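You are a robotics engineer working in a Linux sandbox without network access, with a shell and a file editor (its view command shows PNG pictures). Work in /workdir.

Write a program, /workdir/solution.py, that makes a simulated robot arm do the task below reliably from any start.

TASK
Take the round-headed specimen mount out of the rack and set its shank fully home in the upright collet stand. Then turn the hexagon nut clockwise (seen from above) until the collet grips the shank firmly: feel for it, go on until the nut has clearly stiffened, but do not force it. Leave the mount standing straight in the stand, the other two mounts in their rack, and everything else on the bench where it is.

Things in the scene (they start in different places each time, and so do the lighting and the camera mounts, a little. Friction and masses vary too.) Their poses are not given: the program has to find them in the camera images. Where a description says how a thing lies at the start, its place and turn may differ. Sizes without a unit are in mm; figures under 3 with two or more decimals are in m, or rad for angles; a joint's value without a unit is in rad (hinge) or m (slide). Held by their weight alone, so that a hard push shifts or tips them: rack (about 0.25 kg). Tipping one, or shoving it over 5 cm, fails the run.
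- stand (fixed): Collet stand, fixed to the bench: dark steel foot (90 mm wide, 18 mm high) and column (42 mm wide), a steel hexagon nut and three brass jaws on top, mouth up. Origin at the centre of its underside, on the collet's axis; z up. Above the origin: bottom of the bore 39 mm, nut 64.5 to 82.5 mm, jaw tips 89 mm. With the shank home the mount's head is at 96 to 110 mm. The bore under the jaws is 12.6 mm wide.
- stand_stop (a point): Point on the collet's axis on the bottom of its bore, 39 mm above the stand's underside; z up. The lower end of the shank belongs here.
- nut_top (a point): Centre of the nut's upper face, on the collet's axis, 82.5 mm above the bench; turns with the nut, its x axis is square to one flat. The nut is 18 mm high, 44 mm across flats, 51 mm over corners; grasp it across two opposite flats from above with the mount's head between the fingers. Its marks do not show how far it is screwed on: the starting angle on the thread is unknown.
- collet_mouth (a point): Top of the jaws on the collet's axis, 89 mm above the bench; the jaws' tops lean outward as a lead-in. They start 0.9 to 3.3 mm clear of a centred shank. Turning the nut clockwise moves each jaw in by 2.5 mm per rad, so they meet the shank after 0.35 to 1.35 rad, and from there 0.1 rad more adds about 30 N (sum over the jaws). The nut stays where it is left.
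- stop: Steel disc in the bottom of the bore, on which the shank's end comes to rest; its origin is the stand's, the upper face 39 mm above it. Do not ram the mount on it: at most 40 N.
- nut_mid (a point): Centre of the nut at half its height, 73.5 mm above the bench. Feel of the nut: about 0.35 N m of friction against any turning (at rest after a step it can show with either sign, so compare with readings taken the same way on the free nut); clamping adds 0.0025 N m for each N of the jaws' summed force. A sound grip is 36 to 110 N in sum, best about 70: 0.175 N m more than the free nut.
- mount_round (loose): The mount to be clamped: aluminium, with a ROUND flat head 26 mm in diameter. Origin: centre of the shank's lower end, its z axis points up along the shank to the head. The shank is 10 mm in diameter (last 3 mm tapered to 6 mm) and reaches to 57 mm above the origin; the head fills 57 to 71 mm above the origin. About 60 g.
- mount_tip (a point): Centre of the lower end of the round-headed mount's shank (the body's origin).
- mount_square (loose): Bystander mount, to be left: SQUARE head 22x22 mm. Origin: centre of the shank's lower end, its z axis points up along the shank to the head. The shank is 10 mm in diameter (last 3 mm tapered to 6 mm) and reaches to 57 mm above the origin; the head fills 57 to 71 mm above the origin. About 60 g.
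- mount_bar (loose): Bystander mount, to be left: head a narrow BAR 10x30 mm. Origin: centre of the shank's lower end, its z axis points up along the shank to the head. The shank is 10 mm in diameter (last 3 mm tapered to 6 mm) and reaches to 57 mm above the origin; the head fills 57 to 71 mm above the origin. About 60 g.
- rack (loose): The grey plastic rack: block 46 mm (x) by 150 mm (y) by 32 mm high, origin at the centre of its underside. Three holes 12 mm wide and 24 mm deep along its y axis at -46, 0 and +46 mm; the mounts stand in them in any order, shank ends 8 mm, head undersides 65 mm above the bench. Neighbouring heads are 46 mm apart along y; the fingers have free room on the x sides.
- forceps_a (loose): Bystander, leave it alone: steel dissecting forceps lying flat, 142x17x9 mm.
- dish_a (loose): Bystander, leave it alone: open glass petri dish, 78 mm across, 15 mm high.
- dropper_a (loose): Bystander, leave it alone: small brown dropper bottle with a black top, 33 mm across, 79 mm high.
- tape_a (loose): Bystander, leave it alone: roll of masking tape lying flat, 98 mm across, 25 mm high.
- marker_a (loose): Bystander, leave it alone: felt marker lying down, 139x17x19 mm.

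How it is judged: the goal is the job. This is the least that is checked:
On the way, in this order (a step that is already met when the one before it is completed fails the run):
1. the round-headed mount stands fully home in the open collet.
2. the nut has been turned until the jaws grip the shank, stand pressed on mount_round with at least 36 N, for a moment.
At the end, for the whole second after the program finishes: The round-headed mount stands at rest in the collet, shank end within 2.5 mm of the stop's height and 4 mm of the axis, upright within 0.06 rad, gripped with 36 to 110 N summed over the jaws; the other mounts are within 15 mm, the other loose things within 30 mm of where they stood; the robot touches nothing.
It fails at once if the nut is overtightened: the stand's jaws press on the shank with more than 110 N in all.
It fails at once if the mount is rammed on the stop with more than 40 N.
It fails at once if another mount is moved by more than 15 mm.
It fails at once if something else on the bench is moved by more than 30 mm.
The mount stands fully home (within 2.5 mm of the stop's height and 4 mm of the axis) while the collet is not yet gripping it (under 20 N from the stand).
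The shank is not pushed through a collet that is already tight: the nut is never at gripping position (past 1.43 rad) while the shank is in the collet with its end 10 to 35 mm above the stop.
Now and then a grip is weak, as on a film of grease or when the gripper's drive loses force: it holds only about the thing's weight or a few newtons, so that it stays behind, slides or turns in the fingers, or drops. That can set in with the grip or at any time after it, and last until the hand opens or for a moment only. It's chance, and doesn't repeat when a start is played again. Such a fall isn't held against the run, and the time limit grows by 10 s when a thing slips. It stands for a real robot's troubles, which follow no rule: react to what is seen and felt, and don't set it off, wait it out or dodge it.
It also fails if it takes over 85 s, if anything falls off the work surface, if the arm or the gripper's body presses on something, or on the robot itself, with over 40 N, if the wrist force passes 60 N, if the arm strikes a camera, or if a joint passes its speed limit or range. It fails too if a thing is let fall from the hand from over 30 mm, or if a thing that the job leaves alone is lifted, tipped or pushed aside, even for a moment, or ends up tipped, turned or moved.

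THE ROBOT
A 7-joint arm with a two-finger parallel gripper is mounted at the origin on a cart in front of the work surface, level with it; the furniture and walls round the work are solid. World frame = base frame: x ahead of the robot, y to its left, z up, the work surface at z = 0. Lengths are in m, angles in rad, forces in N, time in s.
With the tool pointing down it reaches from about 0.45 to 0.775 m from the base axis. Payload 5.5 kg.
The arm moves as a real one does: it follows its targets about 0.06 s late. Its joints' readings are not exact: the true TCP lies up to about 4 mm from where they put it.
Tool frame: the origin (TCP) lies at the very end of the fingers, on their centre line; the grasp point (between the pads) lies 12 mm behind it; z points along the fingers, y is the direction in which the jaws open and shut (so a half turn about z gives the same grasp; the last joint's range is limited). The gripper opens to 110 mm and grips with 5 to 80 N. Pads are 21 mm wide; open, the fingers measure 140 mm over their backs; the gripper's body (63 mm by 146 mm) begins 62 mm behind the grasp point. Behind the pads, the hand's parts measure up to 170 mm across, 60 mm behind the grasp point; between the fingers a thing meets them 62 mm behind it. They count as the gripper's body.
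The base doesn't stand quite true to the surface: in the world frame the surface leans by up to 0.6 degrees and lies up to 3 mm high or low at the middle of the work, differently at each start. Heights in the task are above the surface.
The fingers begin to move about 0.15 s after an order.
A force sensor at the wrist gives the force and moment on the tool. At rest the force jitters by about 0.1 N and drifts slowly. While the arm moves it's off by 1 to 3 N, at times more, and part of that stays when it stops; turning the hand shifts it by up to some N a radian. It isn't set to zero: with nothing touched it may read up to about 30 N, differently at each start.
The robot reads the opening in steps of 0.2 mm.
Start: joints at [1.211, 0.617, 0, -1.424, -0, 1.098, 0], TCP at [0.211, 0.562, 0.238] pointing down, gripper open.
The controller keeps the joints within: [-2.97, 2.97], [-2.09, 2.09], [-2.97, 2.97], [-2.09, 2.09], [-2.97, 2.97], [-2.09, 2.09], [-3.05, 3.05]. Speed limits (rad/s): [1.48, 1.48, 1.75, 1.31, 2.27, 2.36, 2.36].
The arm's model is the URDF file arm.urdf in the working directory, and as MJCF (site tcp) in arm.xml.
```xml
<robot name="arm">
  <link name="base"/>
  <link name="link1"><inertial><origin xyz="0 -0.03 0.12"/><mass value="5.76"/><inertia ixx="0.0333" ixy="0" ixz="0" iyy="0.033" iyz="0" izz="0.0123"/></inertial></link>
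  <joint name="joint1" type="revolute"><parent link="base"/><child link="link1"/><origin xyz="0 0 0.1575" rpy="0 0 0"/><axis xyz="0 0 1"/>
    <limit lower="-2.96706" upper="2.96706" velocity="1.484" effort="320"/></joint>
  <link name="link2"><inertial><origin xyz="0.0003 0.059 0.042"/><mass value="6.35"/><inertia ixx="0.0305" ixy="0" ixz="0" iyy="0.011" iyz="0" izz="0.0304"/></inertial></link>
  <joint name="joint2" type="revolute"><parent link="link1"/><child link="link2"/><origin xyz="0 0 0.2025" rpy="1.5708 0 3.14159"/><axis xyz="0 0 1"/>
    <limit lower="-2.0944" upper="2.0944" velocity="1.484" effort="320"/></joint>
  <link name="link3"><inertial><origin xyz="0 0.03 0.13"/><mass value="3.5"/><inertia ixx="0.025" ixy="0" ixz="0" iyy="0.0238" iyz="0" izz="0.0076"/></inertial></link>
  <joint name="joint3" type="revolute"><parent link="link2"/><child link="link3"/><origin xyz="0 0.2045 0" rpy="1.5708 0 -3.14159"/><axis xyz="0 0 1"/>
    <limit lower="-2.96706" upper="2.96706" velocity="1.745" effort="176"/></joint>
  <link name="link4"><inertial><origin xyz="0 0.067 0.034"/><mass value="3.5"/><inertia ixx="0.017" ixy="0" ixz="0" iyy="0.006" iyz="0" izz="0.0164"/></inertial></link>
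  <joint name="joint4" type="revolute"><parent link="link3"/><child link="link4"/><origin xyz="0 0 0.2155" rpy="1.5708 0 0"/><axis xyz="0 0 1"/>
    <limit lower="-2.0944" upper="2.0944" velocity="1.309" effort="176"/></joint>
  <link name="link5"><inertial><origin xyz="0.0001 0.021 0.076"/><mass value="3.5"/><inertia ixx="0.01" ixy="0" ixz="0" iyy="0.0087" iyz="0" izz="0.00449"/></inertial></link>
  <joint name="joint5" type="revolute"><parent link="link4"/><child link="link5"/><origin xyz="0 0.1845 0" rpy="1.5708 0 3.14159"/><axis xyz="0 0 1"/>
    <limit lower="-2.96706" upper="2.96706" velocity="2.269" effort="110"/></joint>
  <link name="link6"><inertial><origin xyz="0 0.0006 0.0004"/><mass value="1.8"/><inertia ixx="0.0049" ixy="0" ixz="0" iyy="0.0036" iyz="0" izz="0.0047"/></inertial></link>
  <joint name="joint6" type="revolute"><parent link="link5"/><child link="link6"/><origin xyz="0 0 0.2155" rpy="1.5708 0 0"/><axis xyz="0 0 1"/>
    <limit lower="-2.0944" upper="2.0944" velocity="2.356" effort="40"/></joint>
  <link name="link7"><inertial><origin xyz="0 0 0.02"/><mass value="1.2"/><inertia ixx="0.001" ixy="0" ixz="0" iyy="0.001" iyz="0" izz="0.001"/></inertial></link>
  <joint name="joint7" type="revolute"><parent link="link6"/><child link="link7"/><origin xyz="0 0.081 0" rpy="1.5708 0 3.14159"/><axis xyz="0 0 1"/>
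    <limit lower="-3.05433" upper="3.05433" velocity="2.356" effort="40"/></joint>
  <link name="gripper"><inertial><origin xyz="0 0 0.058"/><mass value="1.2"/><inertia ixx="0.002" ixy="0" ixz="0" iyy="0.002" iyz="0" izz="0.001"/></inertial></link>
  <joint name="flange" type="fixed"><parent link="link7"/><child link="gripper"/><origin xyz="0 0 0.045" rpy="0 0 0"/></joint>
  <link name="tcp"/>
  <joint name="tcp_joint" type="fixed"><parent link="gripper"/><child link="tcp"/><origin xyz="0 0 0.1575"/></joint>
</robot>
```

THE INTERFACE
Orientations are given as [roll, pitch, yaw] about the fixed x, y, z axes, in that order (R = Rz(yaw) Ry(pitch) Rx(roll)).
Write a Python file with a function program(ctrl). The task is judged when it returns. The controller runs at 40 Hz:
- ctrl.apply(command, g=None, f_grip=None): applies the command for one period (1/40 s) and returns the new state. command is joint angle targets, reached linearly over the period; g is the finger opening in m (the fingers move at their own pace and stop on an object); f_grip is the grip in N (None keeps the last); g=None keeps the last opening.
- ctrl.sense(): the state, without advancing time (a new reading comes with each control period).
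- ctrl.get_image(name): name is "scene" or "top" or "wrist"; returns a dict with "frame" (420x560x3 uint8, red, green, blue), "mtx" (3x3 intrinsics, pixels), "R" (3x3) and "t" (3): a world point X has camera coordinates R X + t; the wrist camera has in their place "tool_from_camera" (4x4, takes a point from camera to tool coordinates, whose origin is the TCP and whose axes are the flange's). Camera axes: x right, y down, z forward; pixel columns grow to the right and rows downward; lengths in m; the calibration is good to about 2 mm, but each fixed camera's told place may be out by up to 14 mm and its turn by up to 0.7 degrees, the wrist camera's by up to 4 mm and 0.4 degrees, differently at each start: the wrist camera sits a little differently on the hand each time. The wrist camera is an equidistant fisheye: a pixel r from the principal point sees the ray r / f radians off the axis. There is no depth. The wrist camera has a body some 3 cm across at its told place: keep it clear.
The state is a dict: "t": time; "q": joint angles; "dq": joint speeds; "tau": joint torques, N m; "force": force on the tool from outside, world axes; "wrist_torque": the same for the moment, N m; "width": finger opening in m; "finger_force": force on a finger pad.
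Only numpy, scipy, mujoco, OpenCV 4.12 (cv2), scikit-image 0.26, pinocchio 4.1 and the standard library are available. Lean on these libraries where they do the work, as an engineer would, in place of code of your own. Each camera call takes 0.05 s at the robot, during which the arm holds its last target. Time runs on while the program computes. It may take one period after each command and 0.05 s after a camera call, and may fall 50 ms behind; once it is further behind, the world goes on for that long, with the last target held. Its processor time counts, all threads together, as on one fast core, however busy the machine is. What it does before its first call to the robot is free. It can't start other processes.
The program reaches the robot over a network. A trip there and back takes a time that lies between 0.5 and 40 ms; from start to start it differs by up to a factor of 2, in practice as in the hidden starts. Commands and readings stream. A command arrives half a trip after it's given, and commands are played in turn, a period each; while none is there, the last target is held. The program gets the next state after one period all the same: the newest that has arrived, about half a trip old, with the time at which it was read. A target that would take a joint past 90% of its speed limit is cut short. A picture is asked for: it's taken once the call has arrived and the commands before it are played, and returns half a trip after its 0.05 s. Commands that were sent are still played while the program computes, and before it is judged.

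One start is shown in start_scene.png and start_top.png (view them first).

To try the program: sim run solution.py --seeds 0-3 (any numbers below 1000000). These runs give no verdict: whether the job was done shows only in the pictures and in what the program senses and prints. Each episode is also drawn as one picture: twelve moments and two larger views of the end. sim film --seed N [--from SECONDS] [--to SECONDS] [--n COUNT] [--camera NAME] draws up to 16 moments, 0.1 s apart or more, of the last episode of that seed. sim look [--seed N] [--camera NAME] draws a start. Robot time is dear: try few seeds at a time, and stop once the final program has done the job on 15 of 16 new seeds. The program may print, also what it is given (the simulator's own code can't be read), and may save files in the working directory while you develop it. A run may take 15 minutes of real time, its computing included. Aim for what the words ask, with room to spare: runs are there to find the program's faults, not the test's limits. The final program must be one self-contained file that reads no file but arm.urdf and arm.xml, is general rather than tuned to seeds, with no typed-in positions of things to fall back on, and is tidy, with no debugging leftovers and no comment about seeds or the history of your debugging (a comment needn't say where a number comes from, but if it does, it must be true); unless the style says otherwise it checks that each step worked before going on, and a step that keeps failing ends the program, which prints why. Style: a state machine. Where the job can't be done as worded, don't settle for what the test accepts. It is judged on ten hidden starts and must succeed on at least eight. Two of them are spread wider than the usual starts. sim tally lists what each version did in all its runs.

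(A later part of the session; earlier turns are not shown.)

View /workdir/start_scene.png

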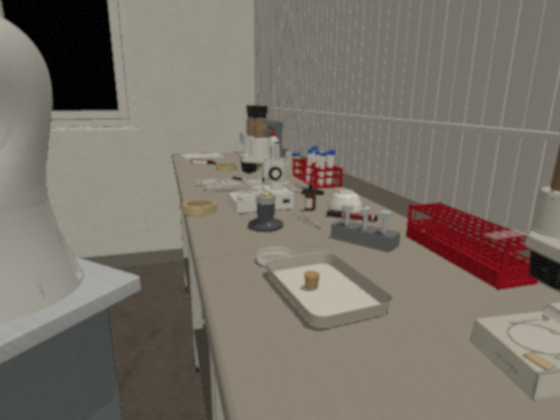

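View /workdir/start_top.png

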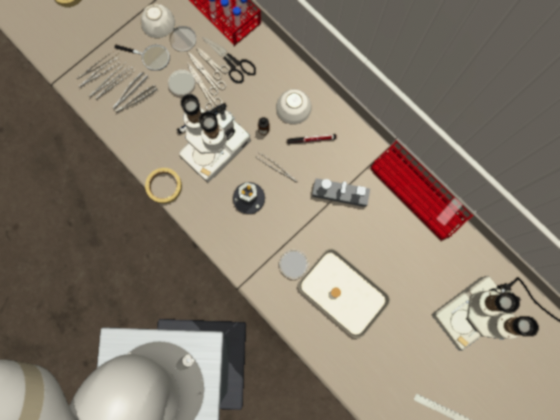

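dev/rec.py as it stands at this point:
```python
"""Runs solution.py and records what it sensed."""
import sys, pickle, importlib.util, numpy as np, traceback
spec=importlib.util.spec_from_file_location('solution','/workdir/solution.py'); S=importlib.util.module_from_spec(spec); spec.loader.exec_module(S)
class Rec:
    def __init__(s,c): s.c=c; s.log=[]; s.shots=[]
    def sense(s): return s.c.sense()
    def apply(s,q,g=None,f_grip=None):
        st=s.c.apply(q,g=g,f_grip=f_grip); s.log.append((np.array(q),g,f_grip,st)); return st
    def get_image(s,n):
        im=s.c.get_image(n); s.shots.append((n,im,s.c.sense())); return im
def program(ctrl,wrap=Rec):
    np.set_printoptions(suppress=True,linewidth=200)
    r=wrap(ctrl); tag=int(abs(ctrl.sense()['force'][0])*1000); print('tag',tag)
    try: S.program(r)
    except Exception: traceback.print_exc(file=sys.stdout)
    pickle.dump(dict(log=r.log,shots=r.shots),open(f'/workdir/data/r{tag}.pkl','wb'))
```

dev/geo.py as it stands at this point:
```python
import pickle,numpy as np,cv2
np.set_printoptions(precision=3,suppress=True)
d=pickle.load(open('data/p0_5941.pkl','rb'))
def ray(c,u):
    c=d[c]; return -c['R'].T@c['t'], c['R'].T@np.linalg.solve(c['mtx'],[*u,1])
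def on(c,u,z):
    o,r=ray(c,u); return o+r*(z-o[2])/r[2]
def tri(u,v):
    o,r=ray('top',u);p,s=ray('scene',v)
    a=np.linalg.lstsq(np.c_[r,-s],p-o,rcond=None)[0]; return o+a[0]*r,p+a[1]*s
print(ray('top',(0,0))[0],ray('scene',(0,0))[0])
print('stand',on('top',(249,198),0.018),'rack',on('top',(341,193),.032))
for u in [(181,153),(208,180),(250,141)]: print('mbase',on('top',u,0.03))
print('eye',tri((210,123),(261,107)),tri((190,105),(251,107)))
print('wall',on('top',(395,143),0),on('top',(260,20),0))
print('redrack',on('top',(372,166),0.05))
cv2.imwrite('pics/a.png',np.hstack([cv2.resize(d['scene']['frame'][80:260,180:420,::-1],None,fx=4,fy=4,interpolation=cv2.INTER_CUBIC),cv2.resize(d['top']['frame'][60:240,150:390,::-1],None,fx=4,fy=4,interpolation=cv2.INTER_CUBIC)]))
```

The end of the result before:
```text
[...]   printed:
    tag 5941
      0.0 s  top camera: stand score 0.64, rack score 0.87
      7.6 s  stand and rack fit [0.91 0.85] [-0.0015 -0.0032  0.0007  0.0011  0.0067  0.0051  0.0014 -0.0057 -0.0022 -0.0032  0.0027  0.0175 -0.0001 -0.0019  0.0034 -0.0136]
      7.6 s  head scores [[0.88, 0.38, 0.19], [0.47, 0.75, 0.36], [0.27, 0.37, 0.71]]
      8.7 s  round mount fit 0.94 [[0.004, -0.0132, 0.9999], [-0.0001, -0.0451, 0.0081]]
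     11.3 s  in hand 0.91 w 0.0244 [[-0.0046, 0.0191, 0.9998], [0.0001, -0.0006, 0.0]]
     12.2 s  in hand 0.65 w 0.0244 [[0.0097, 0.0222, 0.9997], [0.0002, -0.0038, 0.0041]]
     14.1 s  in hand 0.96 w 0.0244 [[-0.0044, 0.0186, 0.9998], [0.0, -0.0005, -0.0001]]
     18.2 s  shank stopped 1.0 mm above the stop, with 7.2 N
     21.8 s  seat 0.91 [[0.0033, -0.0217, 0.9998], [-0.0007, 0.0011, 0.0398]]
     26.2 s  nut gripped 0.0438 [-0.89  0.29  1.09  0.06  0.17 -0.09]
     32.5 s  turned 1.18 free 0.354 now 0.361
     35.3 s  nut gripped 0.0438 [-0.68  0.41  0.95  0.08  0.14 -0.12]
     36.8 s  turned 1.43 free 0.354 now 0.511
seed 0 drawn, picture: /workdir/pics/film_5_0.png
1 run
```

```bash
cd /workdir; cat > dev/plot.py <<'E'
import sys,pickle,numpy as np,cv2
sys.path.insert(0,'/workdir'); 
d=pickle.load(open(f'data/r{sys.argv[1]}.pkl','rb')); t0,t1=float(sys.argv[2]),float(sys.argv[3])
L=[l for l in d['log'] if t0<=l[3]['t']<=t1]; t=np.array([l[3]['t'] for l in L])
ser=[('F',np.array([l[3]['force'] for l in L])),('Mxy',np.array([l[3]['wrist_torque'][:2] for l in L])),('Mz',np.array([l[3]['wrist_torque'][2:] for l in L])),('w',np.array([[l[3]['width']*1000] for l in L])),('ff',np.array([[l[3]['finger_force']] for l in L])),('q7',np.array([l[3]['q'][6:] for l in L]))]
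H=200;W=1700;im=np.full((H*len(ser),W+100,3),255,np.uint8)
for k,(n,y) in enumerate(ser):
    if n in('F','Mxy'): y=y-y[:5].mean(0)
    lo,hi=y.min(),y.max()+1e-6
    for v in np.linspace(lo,hi,5):
        yy=int(k*H+H-10-(v-lo)/(hi-lo)*(H-20)); cv2.line(im,(90,yy),(W+90,yy),(220,)*3); cv2.putText(im,'%s %.2f'%(n,v),(0,yy+4),0,.4,(0,0,0))
    for j in range(y.shape[1]):
        p=np.c_[90+(t-t0)/(t1-t0)*W,k*H+H-10-(y[:,j]-lo)/(hi-lo)*(H-20)].astype(np.int32); cv2.polylines(im,[p],False,[(0,0,255),(0,160,0),(255,0,0)][j],1,cv2.LINE_AA)
for s in range(int(t0)+1,int(t1)+1):
    x=int(90+(s-t0)/(t1-t0)*W); cv2.line(im,(x,0),(x,H*len(ser)),(230,)*3); cv2.putText(im,str(s),(x,12),0,.4,(0,0,0))
cv2.imwrite('pics/plot.png',im)
ims=[cv2.putText(s[1]['frame'][...,::-1].copy(),'%.1f'%s[2]['t'],(5,20),0,.7,(0,255,0),2) for s in d['shots'] if s[0]=='wrist']
while len(ims)%4: ims.append(ims[0]*0)
cv2.imwrite('pics/shots.png',np.vstack([np.hstack(ims[i:i+4]) for i in range(0,len(ims),4)]))
E
python dev/plot.py 5941 8 39
```

View /workdir/pics/plot.png

View /workdir/pics/shots.png

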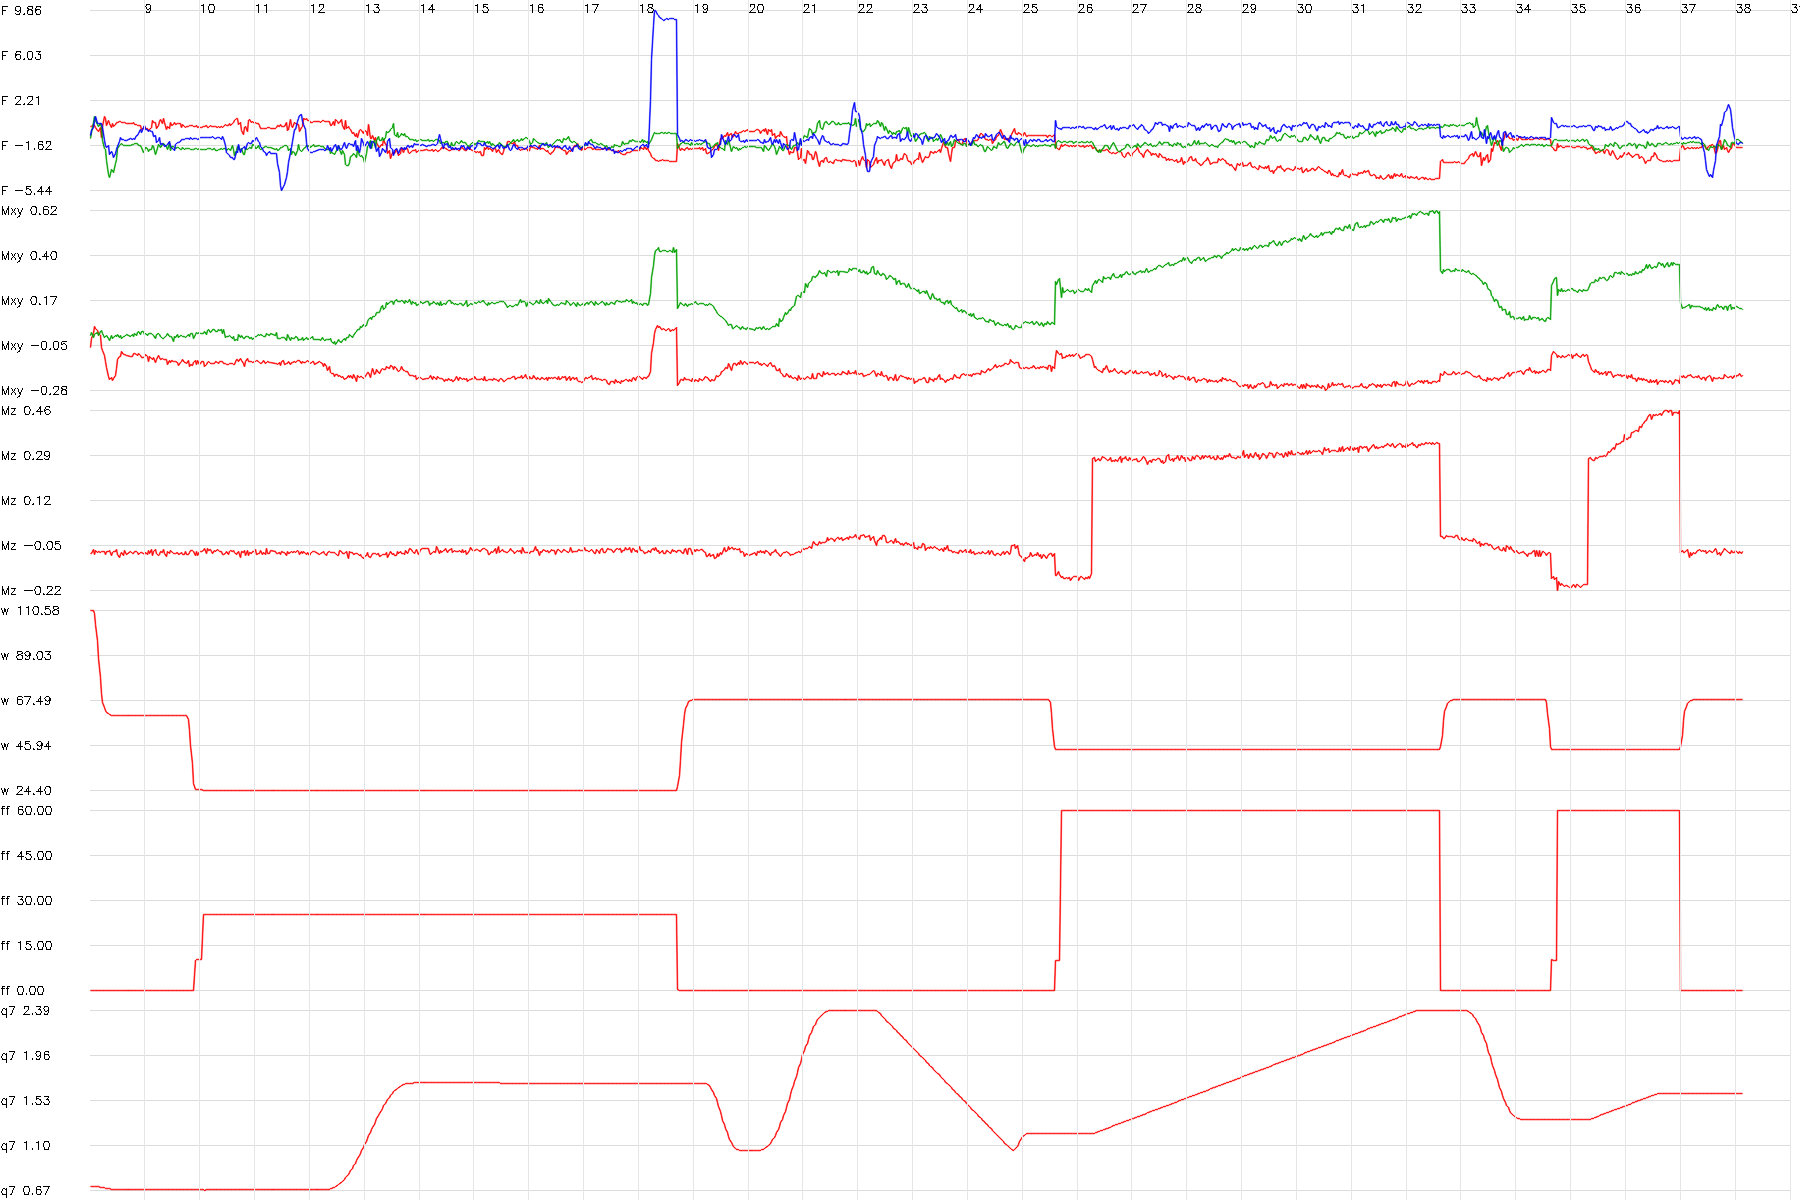

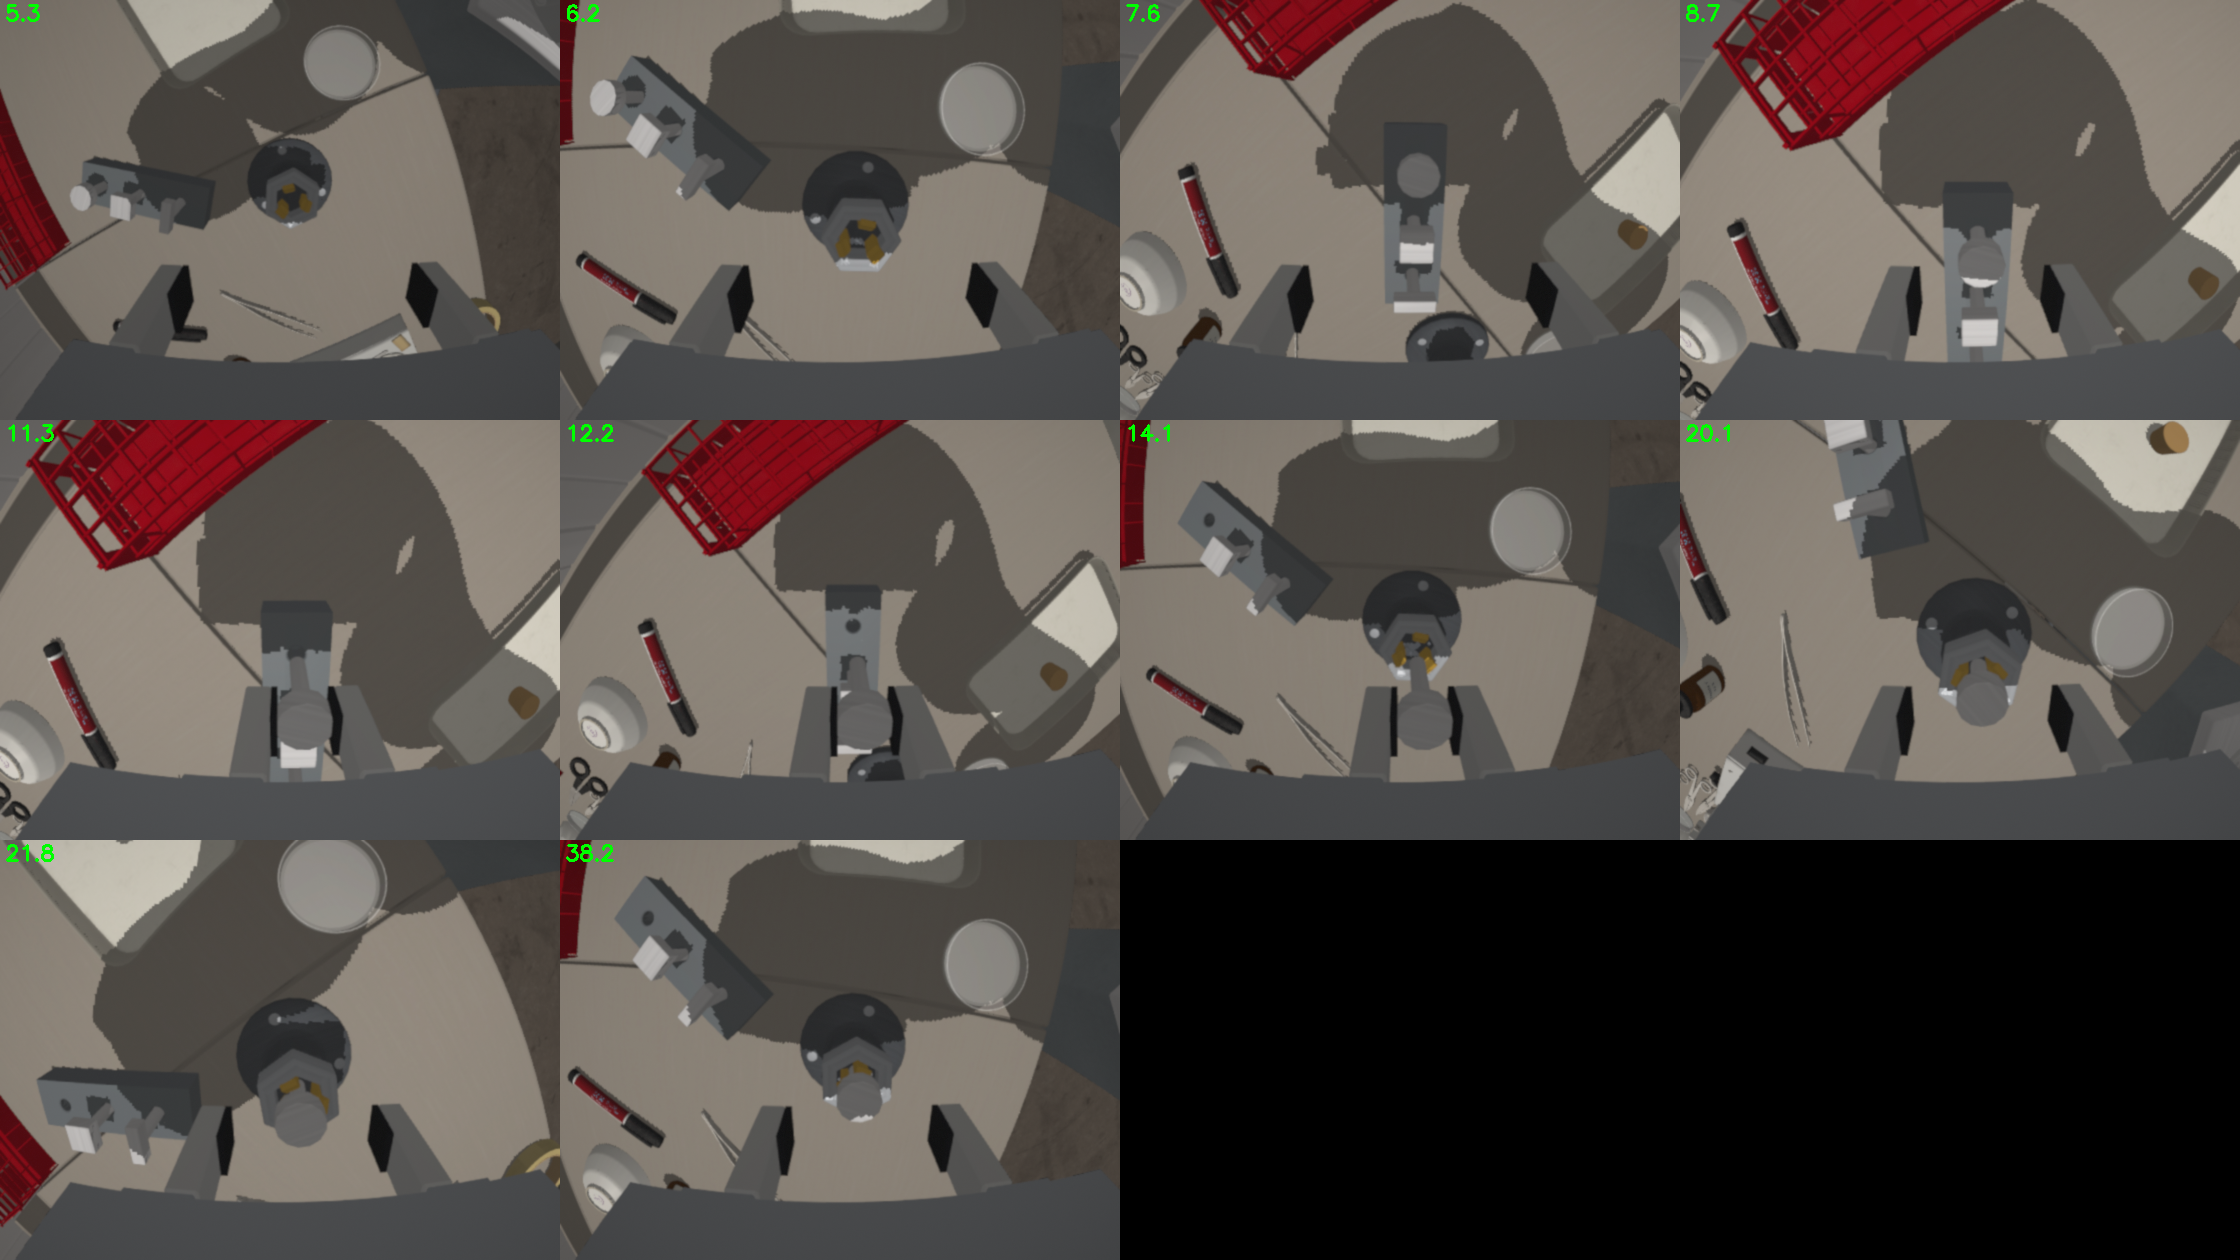

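```bash
cd /workdir; sim run dev/rec.py --seeds 8-13
```

```text
seed 8: ran (38.08 s, 0.7 s of it while the program computed)
  peaks (forces smoothed over 0.04 s; joint_speed as a share of its limit): {'wrist_N': 18.24, 'joint_speed': 0.74}
  printed:
    tag 244
      0.0 s  top camera: stand score 0.52, rack score 0.71
      8.1 s  stand and rack fit [0.95 0.89] [ 0.0021 -0.0019  0.0007  0.0023 -0.0013 -0.001  -0.0052 -0.0048 -0.0025 -0.0019  0.0001 -0.0301 -0.002  -0.0008  0.0009  0.0113]
      8.1 s  head scores [[0.54, 0.31, 0.78], [0.88, 0.31, 0.55], [0.52, 0.72, 0.39]]
      9.2 s  round mount fit 0.81 [[0.0033, -0.0683, 0.9977], [-0.0003, 0.0516, 0.0082]]
     11.8 s  in hand 0.90 w 0.0244 [[-0.0014, 0.0775, 0.997], [-0.0001, -0.004, -0.0006]]
     12.7 s  in hand 0.93 w 0.0244 [[-0.0008, 0.0734, 0.9973], [-0.0001, -0.0036, -0.0009]]
     14.6 s  in hand 0.81 w 0.0244 [[-0.0003, 0.078, 0.997], [-0.0001, -0.0044, 0.0001]]
     16.8 s  shank stopped 23.7 mm above the stop, with 10.5 N
     20.3 s  seat 0.21 [[0.0564, 0.0031, 0.9984], [-0.0048, -0.0005, 0.037]]
     24.9 s  nut gripped 0.0438 [-0.07 -0.14 -0.09 -0.02  0.03  0.18]
     30.1 s  turned 0.97 free 0.359 now 0.364
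     32.9 s  nut gripped 0.0438 [-0.18 -0.08 -0.05 -0.01  0.03  0.12]
     35.4 s  turned 1.41 free 0.359 now 0.515
seed 9: ran (36.18 s, 0.62 s of it while the program computed)
  peaks (forces smoothed over 0.04 s; joint_speed as a share of its limit): {'wrist_N': 10.5, 'joint_speed': 0.74}
  printed:
    tag 5916
      0.0 s  top camera: stand score 0.82, rack score 0.47
      7.3 s  stand and rack fit [0.88 0.81] [-0.0015 -0.0016  0.0014 -0.0031  0.0026  0.0003 -0.0029  0.0033 -0.0005 -0.001  -0.0009  0.0007  0.0011 -0.0006  0.0014  0.0024]
      7.3 s  head scores [[0.89, 0.37, 0.24], [0.49, 0.71, 0.35], [0.29, 0.39, 0.85]]
      8.4 s  round mount fit 0.72 [[-0.0019, -0.0142, 0.9999], [0.0004, -0.046, 0.0079]]
     11.1 s  in hand 0.83 w 0.0244 [[0.0044, 0.0302, 0.9995], [-0.0003, -0.0011, 0.0002]]
     11.9 s  in hand 0.76 w 0.0244 [[0.002, 0.0249, 0.9997], [-0.0003, -0.0009, 0.0003]]
     13.6 s  in hand 0.84 w 0.0244 [[0.0039, 0.0278, 0.9996], [-0.0004, -0.0003, -0.0016]]
     17.6 s  shank stopped 1.3 mm above the stop, with 7.1 N
     21.2 s  seat 0.82 [[-0.0414, -0.0305, 0.9987], [0.0019, 0.0019, 0.0398]]
     26.1 s  nut gripped 0.0438 [-0.96  0.88  1.8   0.19  0.19  0.01]
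     29.6 s  turned 0.65 free 0.357 now 0.391
     32.4 s  nut gripped 0.0438 [-1.31  0.53  1.66  0.09  0.23  0.01]
     33.5 s  turned 0.80 free 0.357 now 0.517
seed 10: ran (32.65 s, 0.63 s of it while the program computed)
  peaks (forces smoothed over 0.04 s; joint_speed as a share of its limit): {'wrist_N': 7.75, 'joint_speed': 0.74}
  printed:
    tag 3843
      0.0 s  top camera: stand score 0.43, rack score 0.78
      7.3 s  stand and rack fit [0.96 0.85] [ 0.0024 -0.0024 -0.0024  0.0016  0.005   0.0029  0.0006  0.0006 -0.0057 -0.0009  0.0021  0.0132 -0.004  -0.0019  0.0022  0.01  ]
      7.3 s  head scores [[0.62, 0.24, 0.81], [0.82, 0.32, 0.49], [0.52, 0.85, 0.37]]
      8.5 s  round mount fit 0.92 [[0.0018, -0.0203, 0.9998], [-0.0, 0.0477, 0.0079]]
     11.1 s  in hand 0.93 w 0.0244 [[-0.0028, 0.0278, 0.9996], [0.0, -0.0011, -0.0004]]
     11.9 s  in hand 0.88 w 0.0244 [[-0.0012, 0.0326, 0.9995], [-0.0, -0.0008, -0.0014]]
     13.5 s  in hand 0.62 w 0.0246 [[-0.0026, 0.0278, 0.9996], [0.0001, -0.0021, 0.0018]]
     17.9 s  shank stopped -0.7 mm above the stop, with 6.0 N
     21.5 s  seat 0.79 [[-0.0403, -0.0126, 0.9991], [0.0017, 0.0008, 0.0394]]
     25.9 s  nut gripped 0.0438 [-0.91 -0.01  0.87  0.01  0.17  0.23]
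     30.0 s  turned 0.75 free 0.369 now 0.529
seed 11: ran (31.02 s, 0.65 s of it while the program computed)
  peaks (forces smoothed over 0.04 s; joint_speed as a share of its limit): {'wrist_N': 10.79, 'joint_speed': 0.74}
  printed:
    tag 8896
      0.0 s  top camera: stand score 0.50, rack score 0.80
      7.2 s  stand and rack fit [0.95 0.87] [-0.     -0.0032 -0.0021  0.0029 -0.0038 -0.0006 -0.0072 -0.0096 -0.0015 -0.0037 -0.0019  0.033   0.0012 -0.0034 -0.0003  0.0101]
      7.2 s  head scores [[0.86, 0.55, 0.19], [0.5, 0.81, 0.3], [0.32, 0.44, 0.82]]
      8.4 s  round mount fit 0.72 [[-0.0004, -0.0781, 0.9969], [0.0002, -0.0404, 0.0069]]
     11.1 s  in hand 0.88 w 0.0244 [[0.0065, 0.0907, 0.9959], [-0.0005, -0.0043, -0.0016]]
     11.9 s  in hand 0.73 w 0.0244 [[-0.0019, 0.0793, 0.9969], [-0.0004, -0.0049, 0.0001]]
     13.7 s  in hand 0.86 w 0.0244 [[0.0012, 0.0884, 0.9961], [-0.0002, -0.0053, 0.0006]]
     14.9 s  shank stopped 43.7 mm above the stop, with 9.5 N
     18.5 s  seat 0.18 [[0.0109, 0.0506, 0.9987], [-0.0014, -0.0025, 0.0395]]
     23.0 s  nut gripped 0.0438 [-0.31  0.4   0.59  0.07  0.07 -0.23]
     28.4 s  turned 1.02 free 0.355 now 0.513
seed 12: ran (36.57 s, 0.65 s of it while the program computed)
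  peaks (forces smoothed over 0.04 s; joint_speed as a share of its limit): {'wrist_N': 11.47, 'joint_speed': 0.74}
  printed:
    tag 4708
      0.0 s  top camera: stand score 0.76, rack score 0.92
      7.8 s  stand and rack fit [0.89 0.89] [ 0.0003 -0.0001  0.0029  0.0027  0.0041  0.0015 -0.0107 -0.0114 -0.001  -0.0006  0.0005 -0.0486 -0.0014  0.0018  0.0032 -0.0004]
      7.8 s  head scores [[0.35, 0.47, 0.76], [0.42, 0.75, 0.52], [0.88, 0.45, 0.34]]
      8.9 s  round mount fit 0.77 [[-0.0031, -0.0079, 1.0], [0.0001, 0.0481, 0.0079]]
     11.6 s  in hand 0.95 w 0.0244 [[-0.0044, 0.0097, 0.9999], [-0.0001, -0.0006, 0.0006]]
     12.4 s  in hand 0.93 w 0.0244 [[-0.0016, 0.0098, 1.0], [-0.0001, -0.0014, 0.0025]]
     14.1 s  in hand 0.91 w 0.0244 [[-0.002, 0.0119, 0.9999], [-0.0001, -0.0014, 0.0022]]
     18.4 s  shank stopped -0.2 mm above the stop, with 7.2 N
     22.0 s  seat 0.84 [[0.0021, 0.0017, 1.0], [-0.0008, -0.0007, 0.0396]]
     27.2 s  nut gripped 0.0438 [-0.72  1.88  1.8   0.41  0.2  -0.23]
     29.6 s  turned 0.43 free 0.352 now 0.350
     32.4 s  nut gripped 0.0438 [ 0.19  0.04  0.06  0.02 -0.02 -0.19]
     33.9 s  turned 0.67 free 0.352 now 0.509
seed 13: ran (36.58 s, 0.64 s of it while the program computed)
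  peaks (forces smoothed over 0.04 s; joint_speed as a share of its limit): {'wrist_N': 9.68, 'joint_speed': 0.74}
  printed:
    tag 2902
      0.0 s  top camera: stand score 0.50, rack score 0.78
      7.7 s  stand and rack fit [0.94 0.86] [-0.0015 -0.0019  0.0021 -0.0035 -0.0003 -0.0012  0.0005  0.0009 -0.0006 -0.0022  0.0004  0.0291  0.0024  0.0017  0.0008  0.0204]
      7.7 s  head scores [[0.54, 0.84, 0.3], [0.85, 0.47, 0.3], [0.56, 0.29, 0.79]]
      8.8 s  round mount fit 0.94 [[0.0005, -0.0055, 1.0], [0.0, 0.0, 0.008]]
     11.4 s  in hand 0.93 w 0.0244 [[-0.0013, 0.0111, 0.9999], [-0.0, -0.0006, 0.0007]]
     12.2 s  in hand 0.68 w 0.0244 [[0.0084, -0.0219, 0.9997], [-0.0002, -0.0003, 0.0003]]
     13.8 s  in hand 0.78 w 0.0244 [[-0.0026, 0.0124, 0.9999], [-0.0, -0.0005, 0.0002]]
     18.0 s  shank stopped 0.3 mm above the stop, with 7.0 N
     21.6 s  seat 0.82 [[-0.0215, -0.0218, 0.9995], [0.0005, 0.0012, 0.0398]]
     26.5 s  nut gripped 0.0438 [-1.06  1.02  1.33  0.13  0.2   0.09]
     30.1 s  turned 0.68 free 0.348 now 0.393
     33.0 s  nut gripped 0.0438 [-1.72  0.72  1.52  0.12  0.33  0.08]
     33.9 s  turned 0.81 free 0.348 now 0.504
seed 8 drawn, picture: /workdir/pics/film_11_8.png
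seed 9 drawn, picture: /workdir/pics/film_11_9.png
seed 10 drawn, picture: /workdir/pics/film_11_10.png
seed 11 drawn, picture: /workdir/pics/film_11_11.png
seed 12 drawn, picture: /workdir/pics/film_11_12.png
seed 13 drawn, picture: /workdir/pics/film_11_13.png
6 run
```

```bash
cd /workdir; cat > dev/zoom.py <<'E'
import sys,pickle,numpy as np,cv2
rows=[]
idx=[int(i) for i in sys.argv[1].split(',')]
for tag in sys.argv[2:]:
    d=pickle.load(open(f'data/r{tag}.pkl','rb')); W=[s for s in d['shots'] if s[0]=='wrist']
    rows.append(np.hstack([cv2.putText(cv2.resize(cv2.convertScaleAbs(W[i][1]['frame'][160:350,235:360,::-1],alpha=1.5),None,fx=2.5,fy=2.5,interpolation=cv2.INTER_CUBIC),'%.1f'%W[i][2]['t'],(5,20),0,.7,(0,255,0),2) for i in idx]))
cv2.imwrite('pics/a.png',np.vstack(rows))
E
python dev/zoom.py 3,4,5,6,7,-1 244 8896 2902
```

View /workdir/pics/a.png

View /workdir/pics/film_11_11.png

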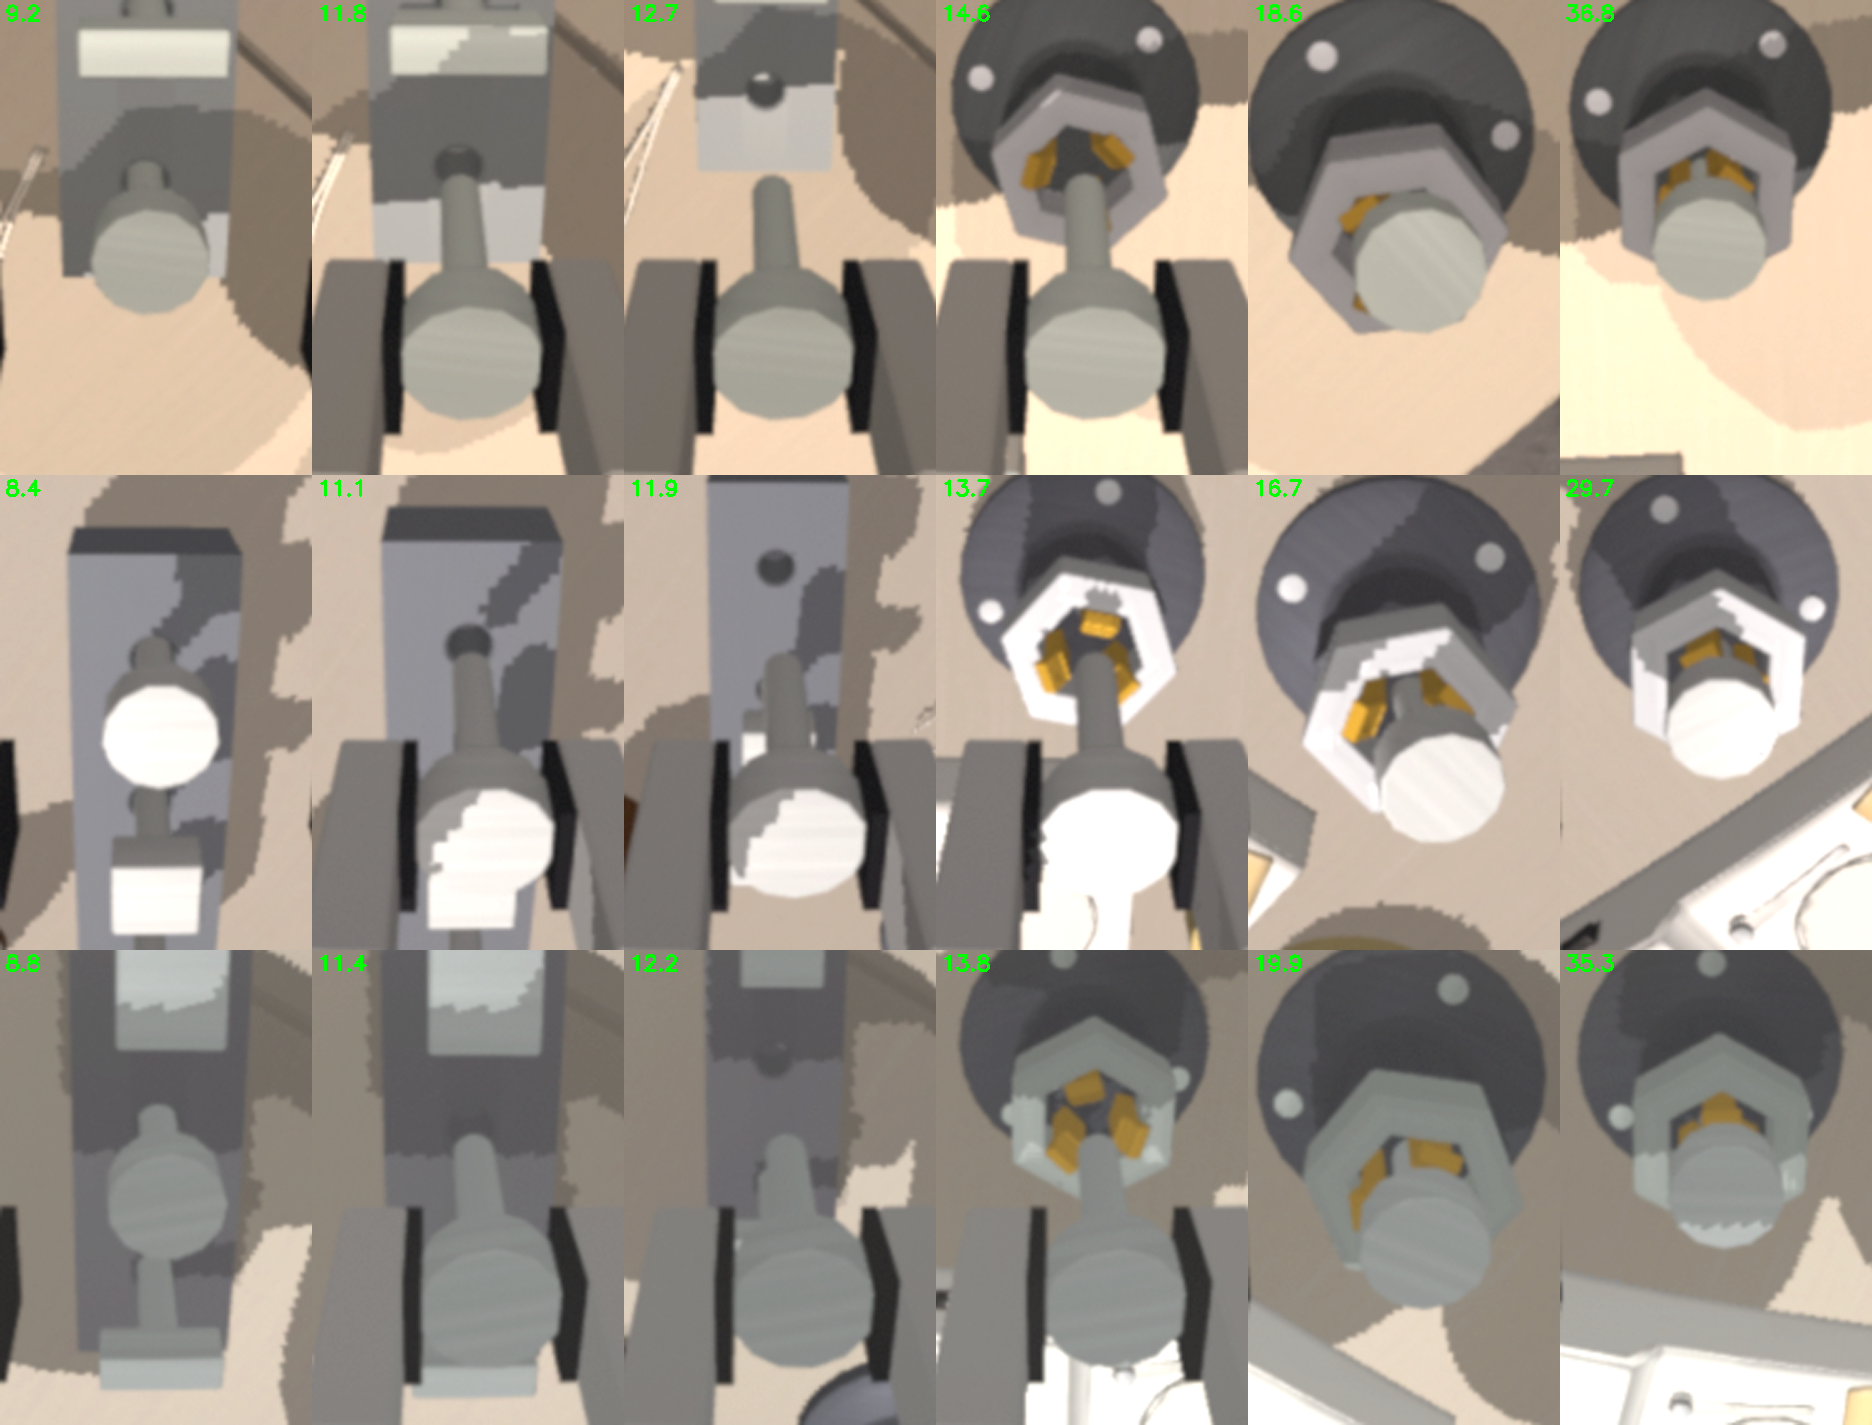

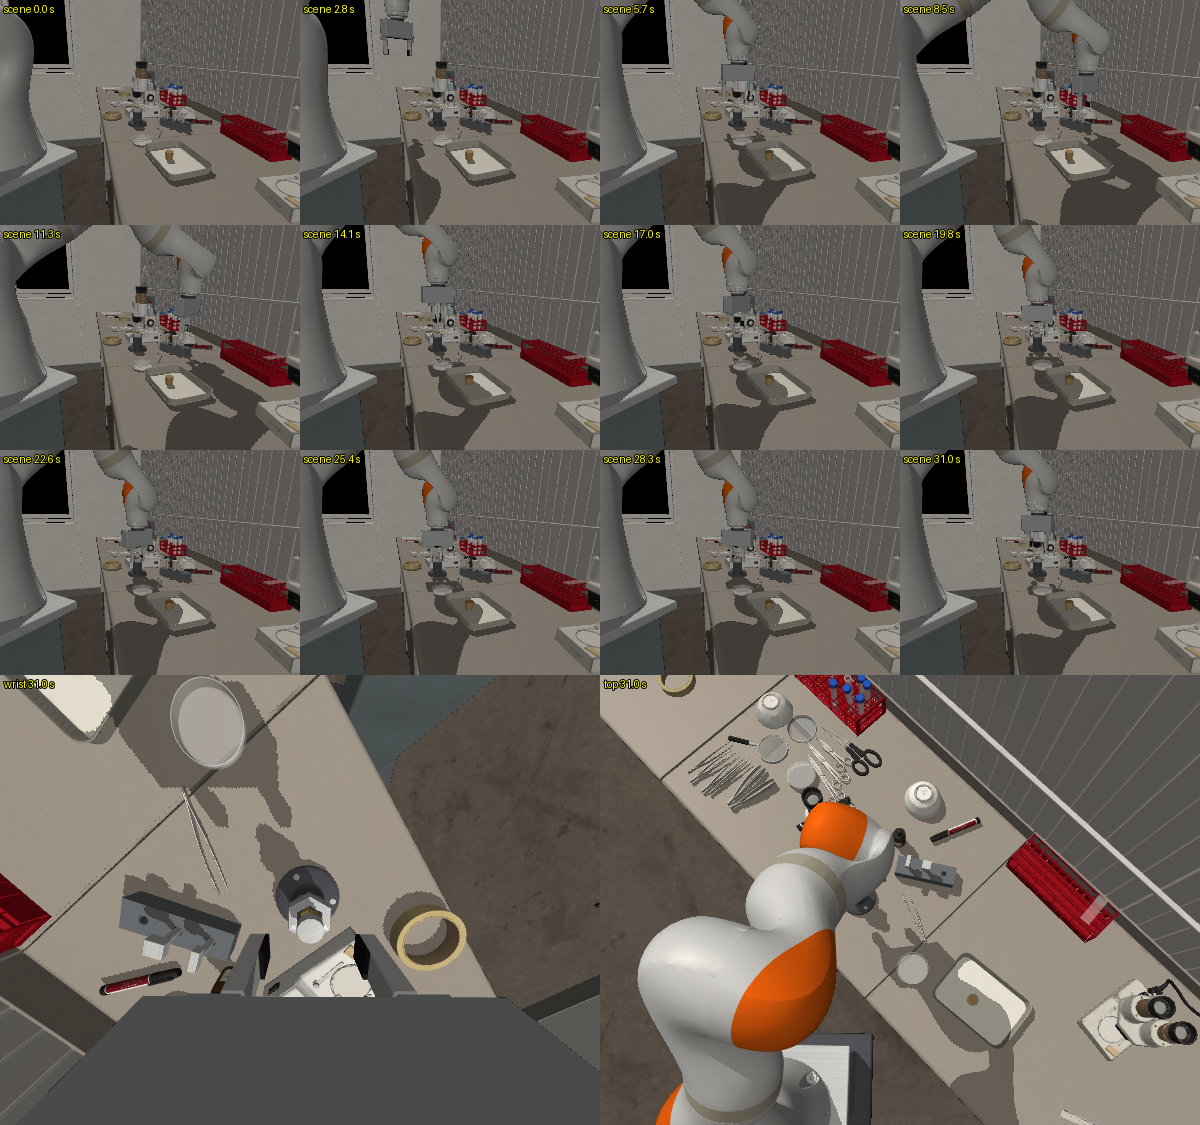

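```bash
cd /workdir; cat > dev/ff.py <<'E'
import sys,pickle,glob,numpy as np
for f in ([f'data/r{t}.pkl' for t in sys.argv[1:]] or sorted(glob.glob('data/r*.pkl'))):
    L=pickle.load(open(f,'rb'))['log']; last=None; out=[]
    for l in L:
        k=(round(l[3]['finger_force']), round(l[3]['width']*1000,1) if l[3]['finger_force']>0 else 0)
        if k!=last: out.append('%.2f:%d/%.1f'%(l[3]['t'],*k))
        last=k
    print(f,' '.join(out))
E
python dev/ff.py; python dev/plot.py 244 13 19
```

View /workdir/pics/plot.png

```text
data/r244.pkl 0.46:0/0.0 10.42:10/24.6 10.57:25/24.4 17.27:0/0.0 24.31:10/44.0 24.41:60/43.8 30.23:0/0.0 32.26:10/44.0 32.36:60/43.8 35.58:0/0.0
data/r2902.pkl 0.40:0/0.0 9.96:10/24.6 10.11:25/24.4 18.48:1/24.9 18.51:0/0.0 25.84:10/44.0 25.94:60/43.8 30.32:0/0.0 32.34:10/44.0 32.44:60/43.8 34.09:0/0.0
data/r3843.pkl 0.38:0/0.0 9.67:10/24.6 9.82:25/24.4 12.47:21/24.4 12.49:16/24.4 12.52:14/24.6 18.41:1/26.2 18.43:0/0.0 25.31:10/44.0 25.41:60/43.8 30.16:0/0.0
data/r4708.pkl 0.42:0/0.0 10.14:10/24.6 10.29:25/24.4 18.49:26/24.4 18.92:0/26.0 18.94:0/0.0 26.53:10/44.0 26.63:60/43.8 29.76:0/0.0 31.78:10/44.0 31.88:60/43.8 34.08:0/0.0
data/r5916.pkl 0.38:0/0.0 9.63:10/24.6 9.78:25/24.4 18.08:0/0.0 25.47:10/44.0 25.57:60/43.8 29.79:0/0.0 31.82:10/44.0 31.92:60/43.8 33.69:0/0.0
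data/r5941.pkl 0.42:0/0.0 9.92:10/24.6 10.07:25/24.4 18.72:0/26.0 18.74:0/0.0 25.61:10/44.0 25.71:60/43.8 32.63:0/0.0 34.66:10/44.0 34.76:60/43.8 37.01:0/0.0
data/r8896.pkl 0.41:0/0.0 9.62:10/24.6 9.77:25/24.4 15.38:0/0.0 22.36:10/44.0 22.46:60/43.8 28.53:0/0.0
```

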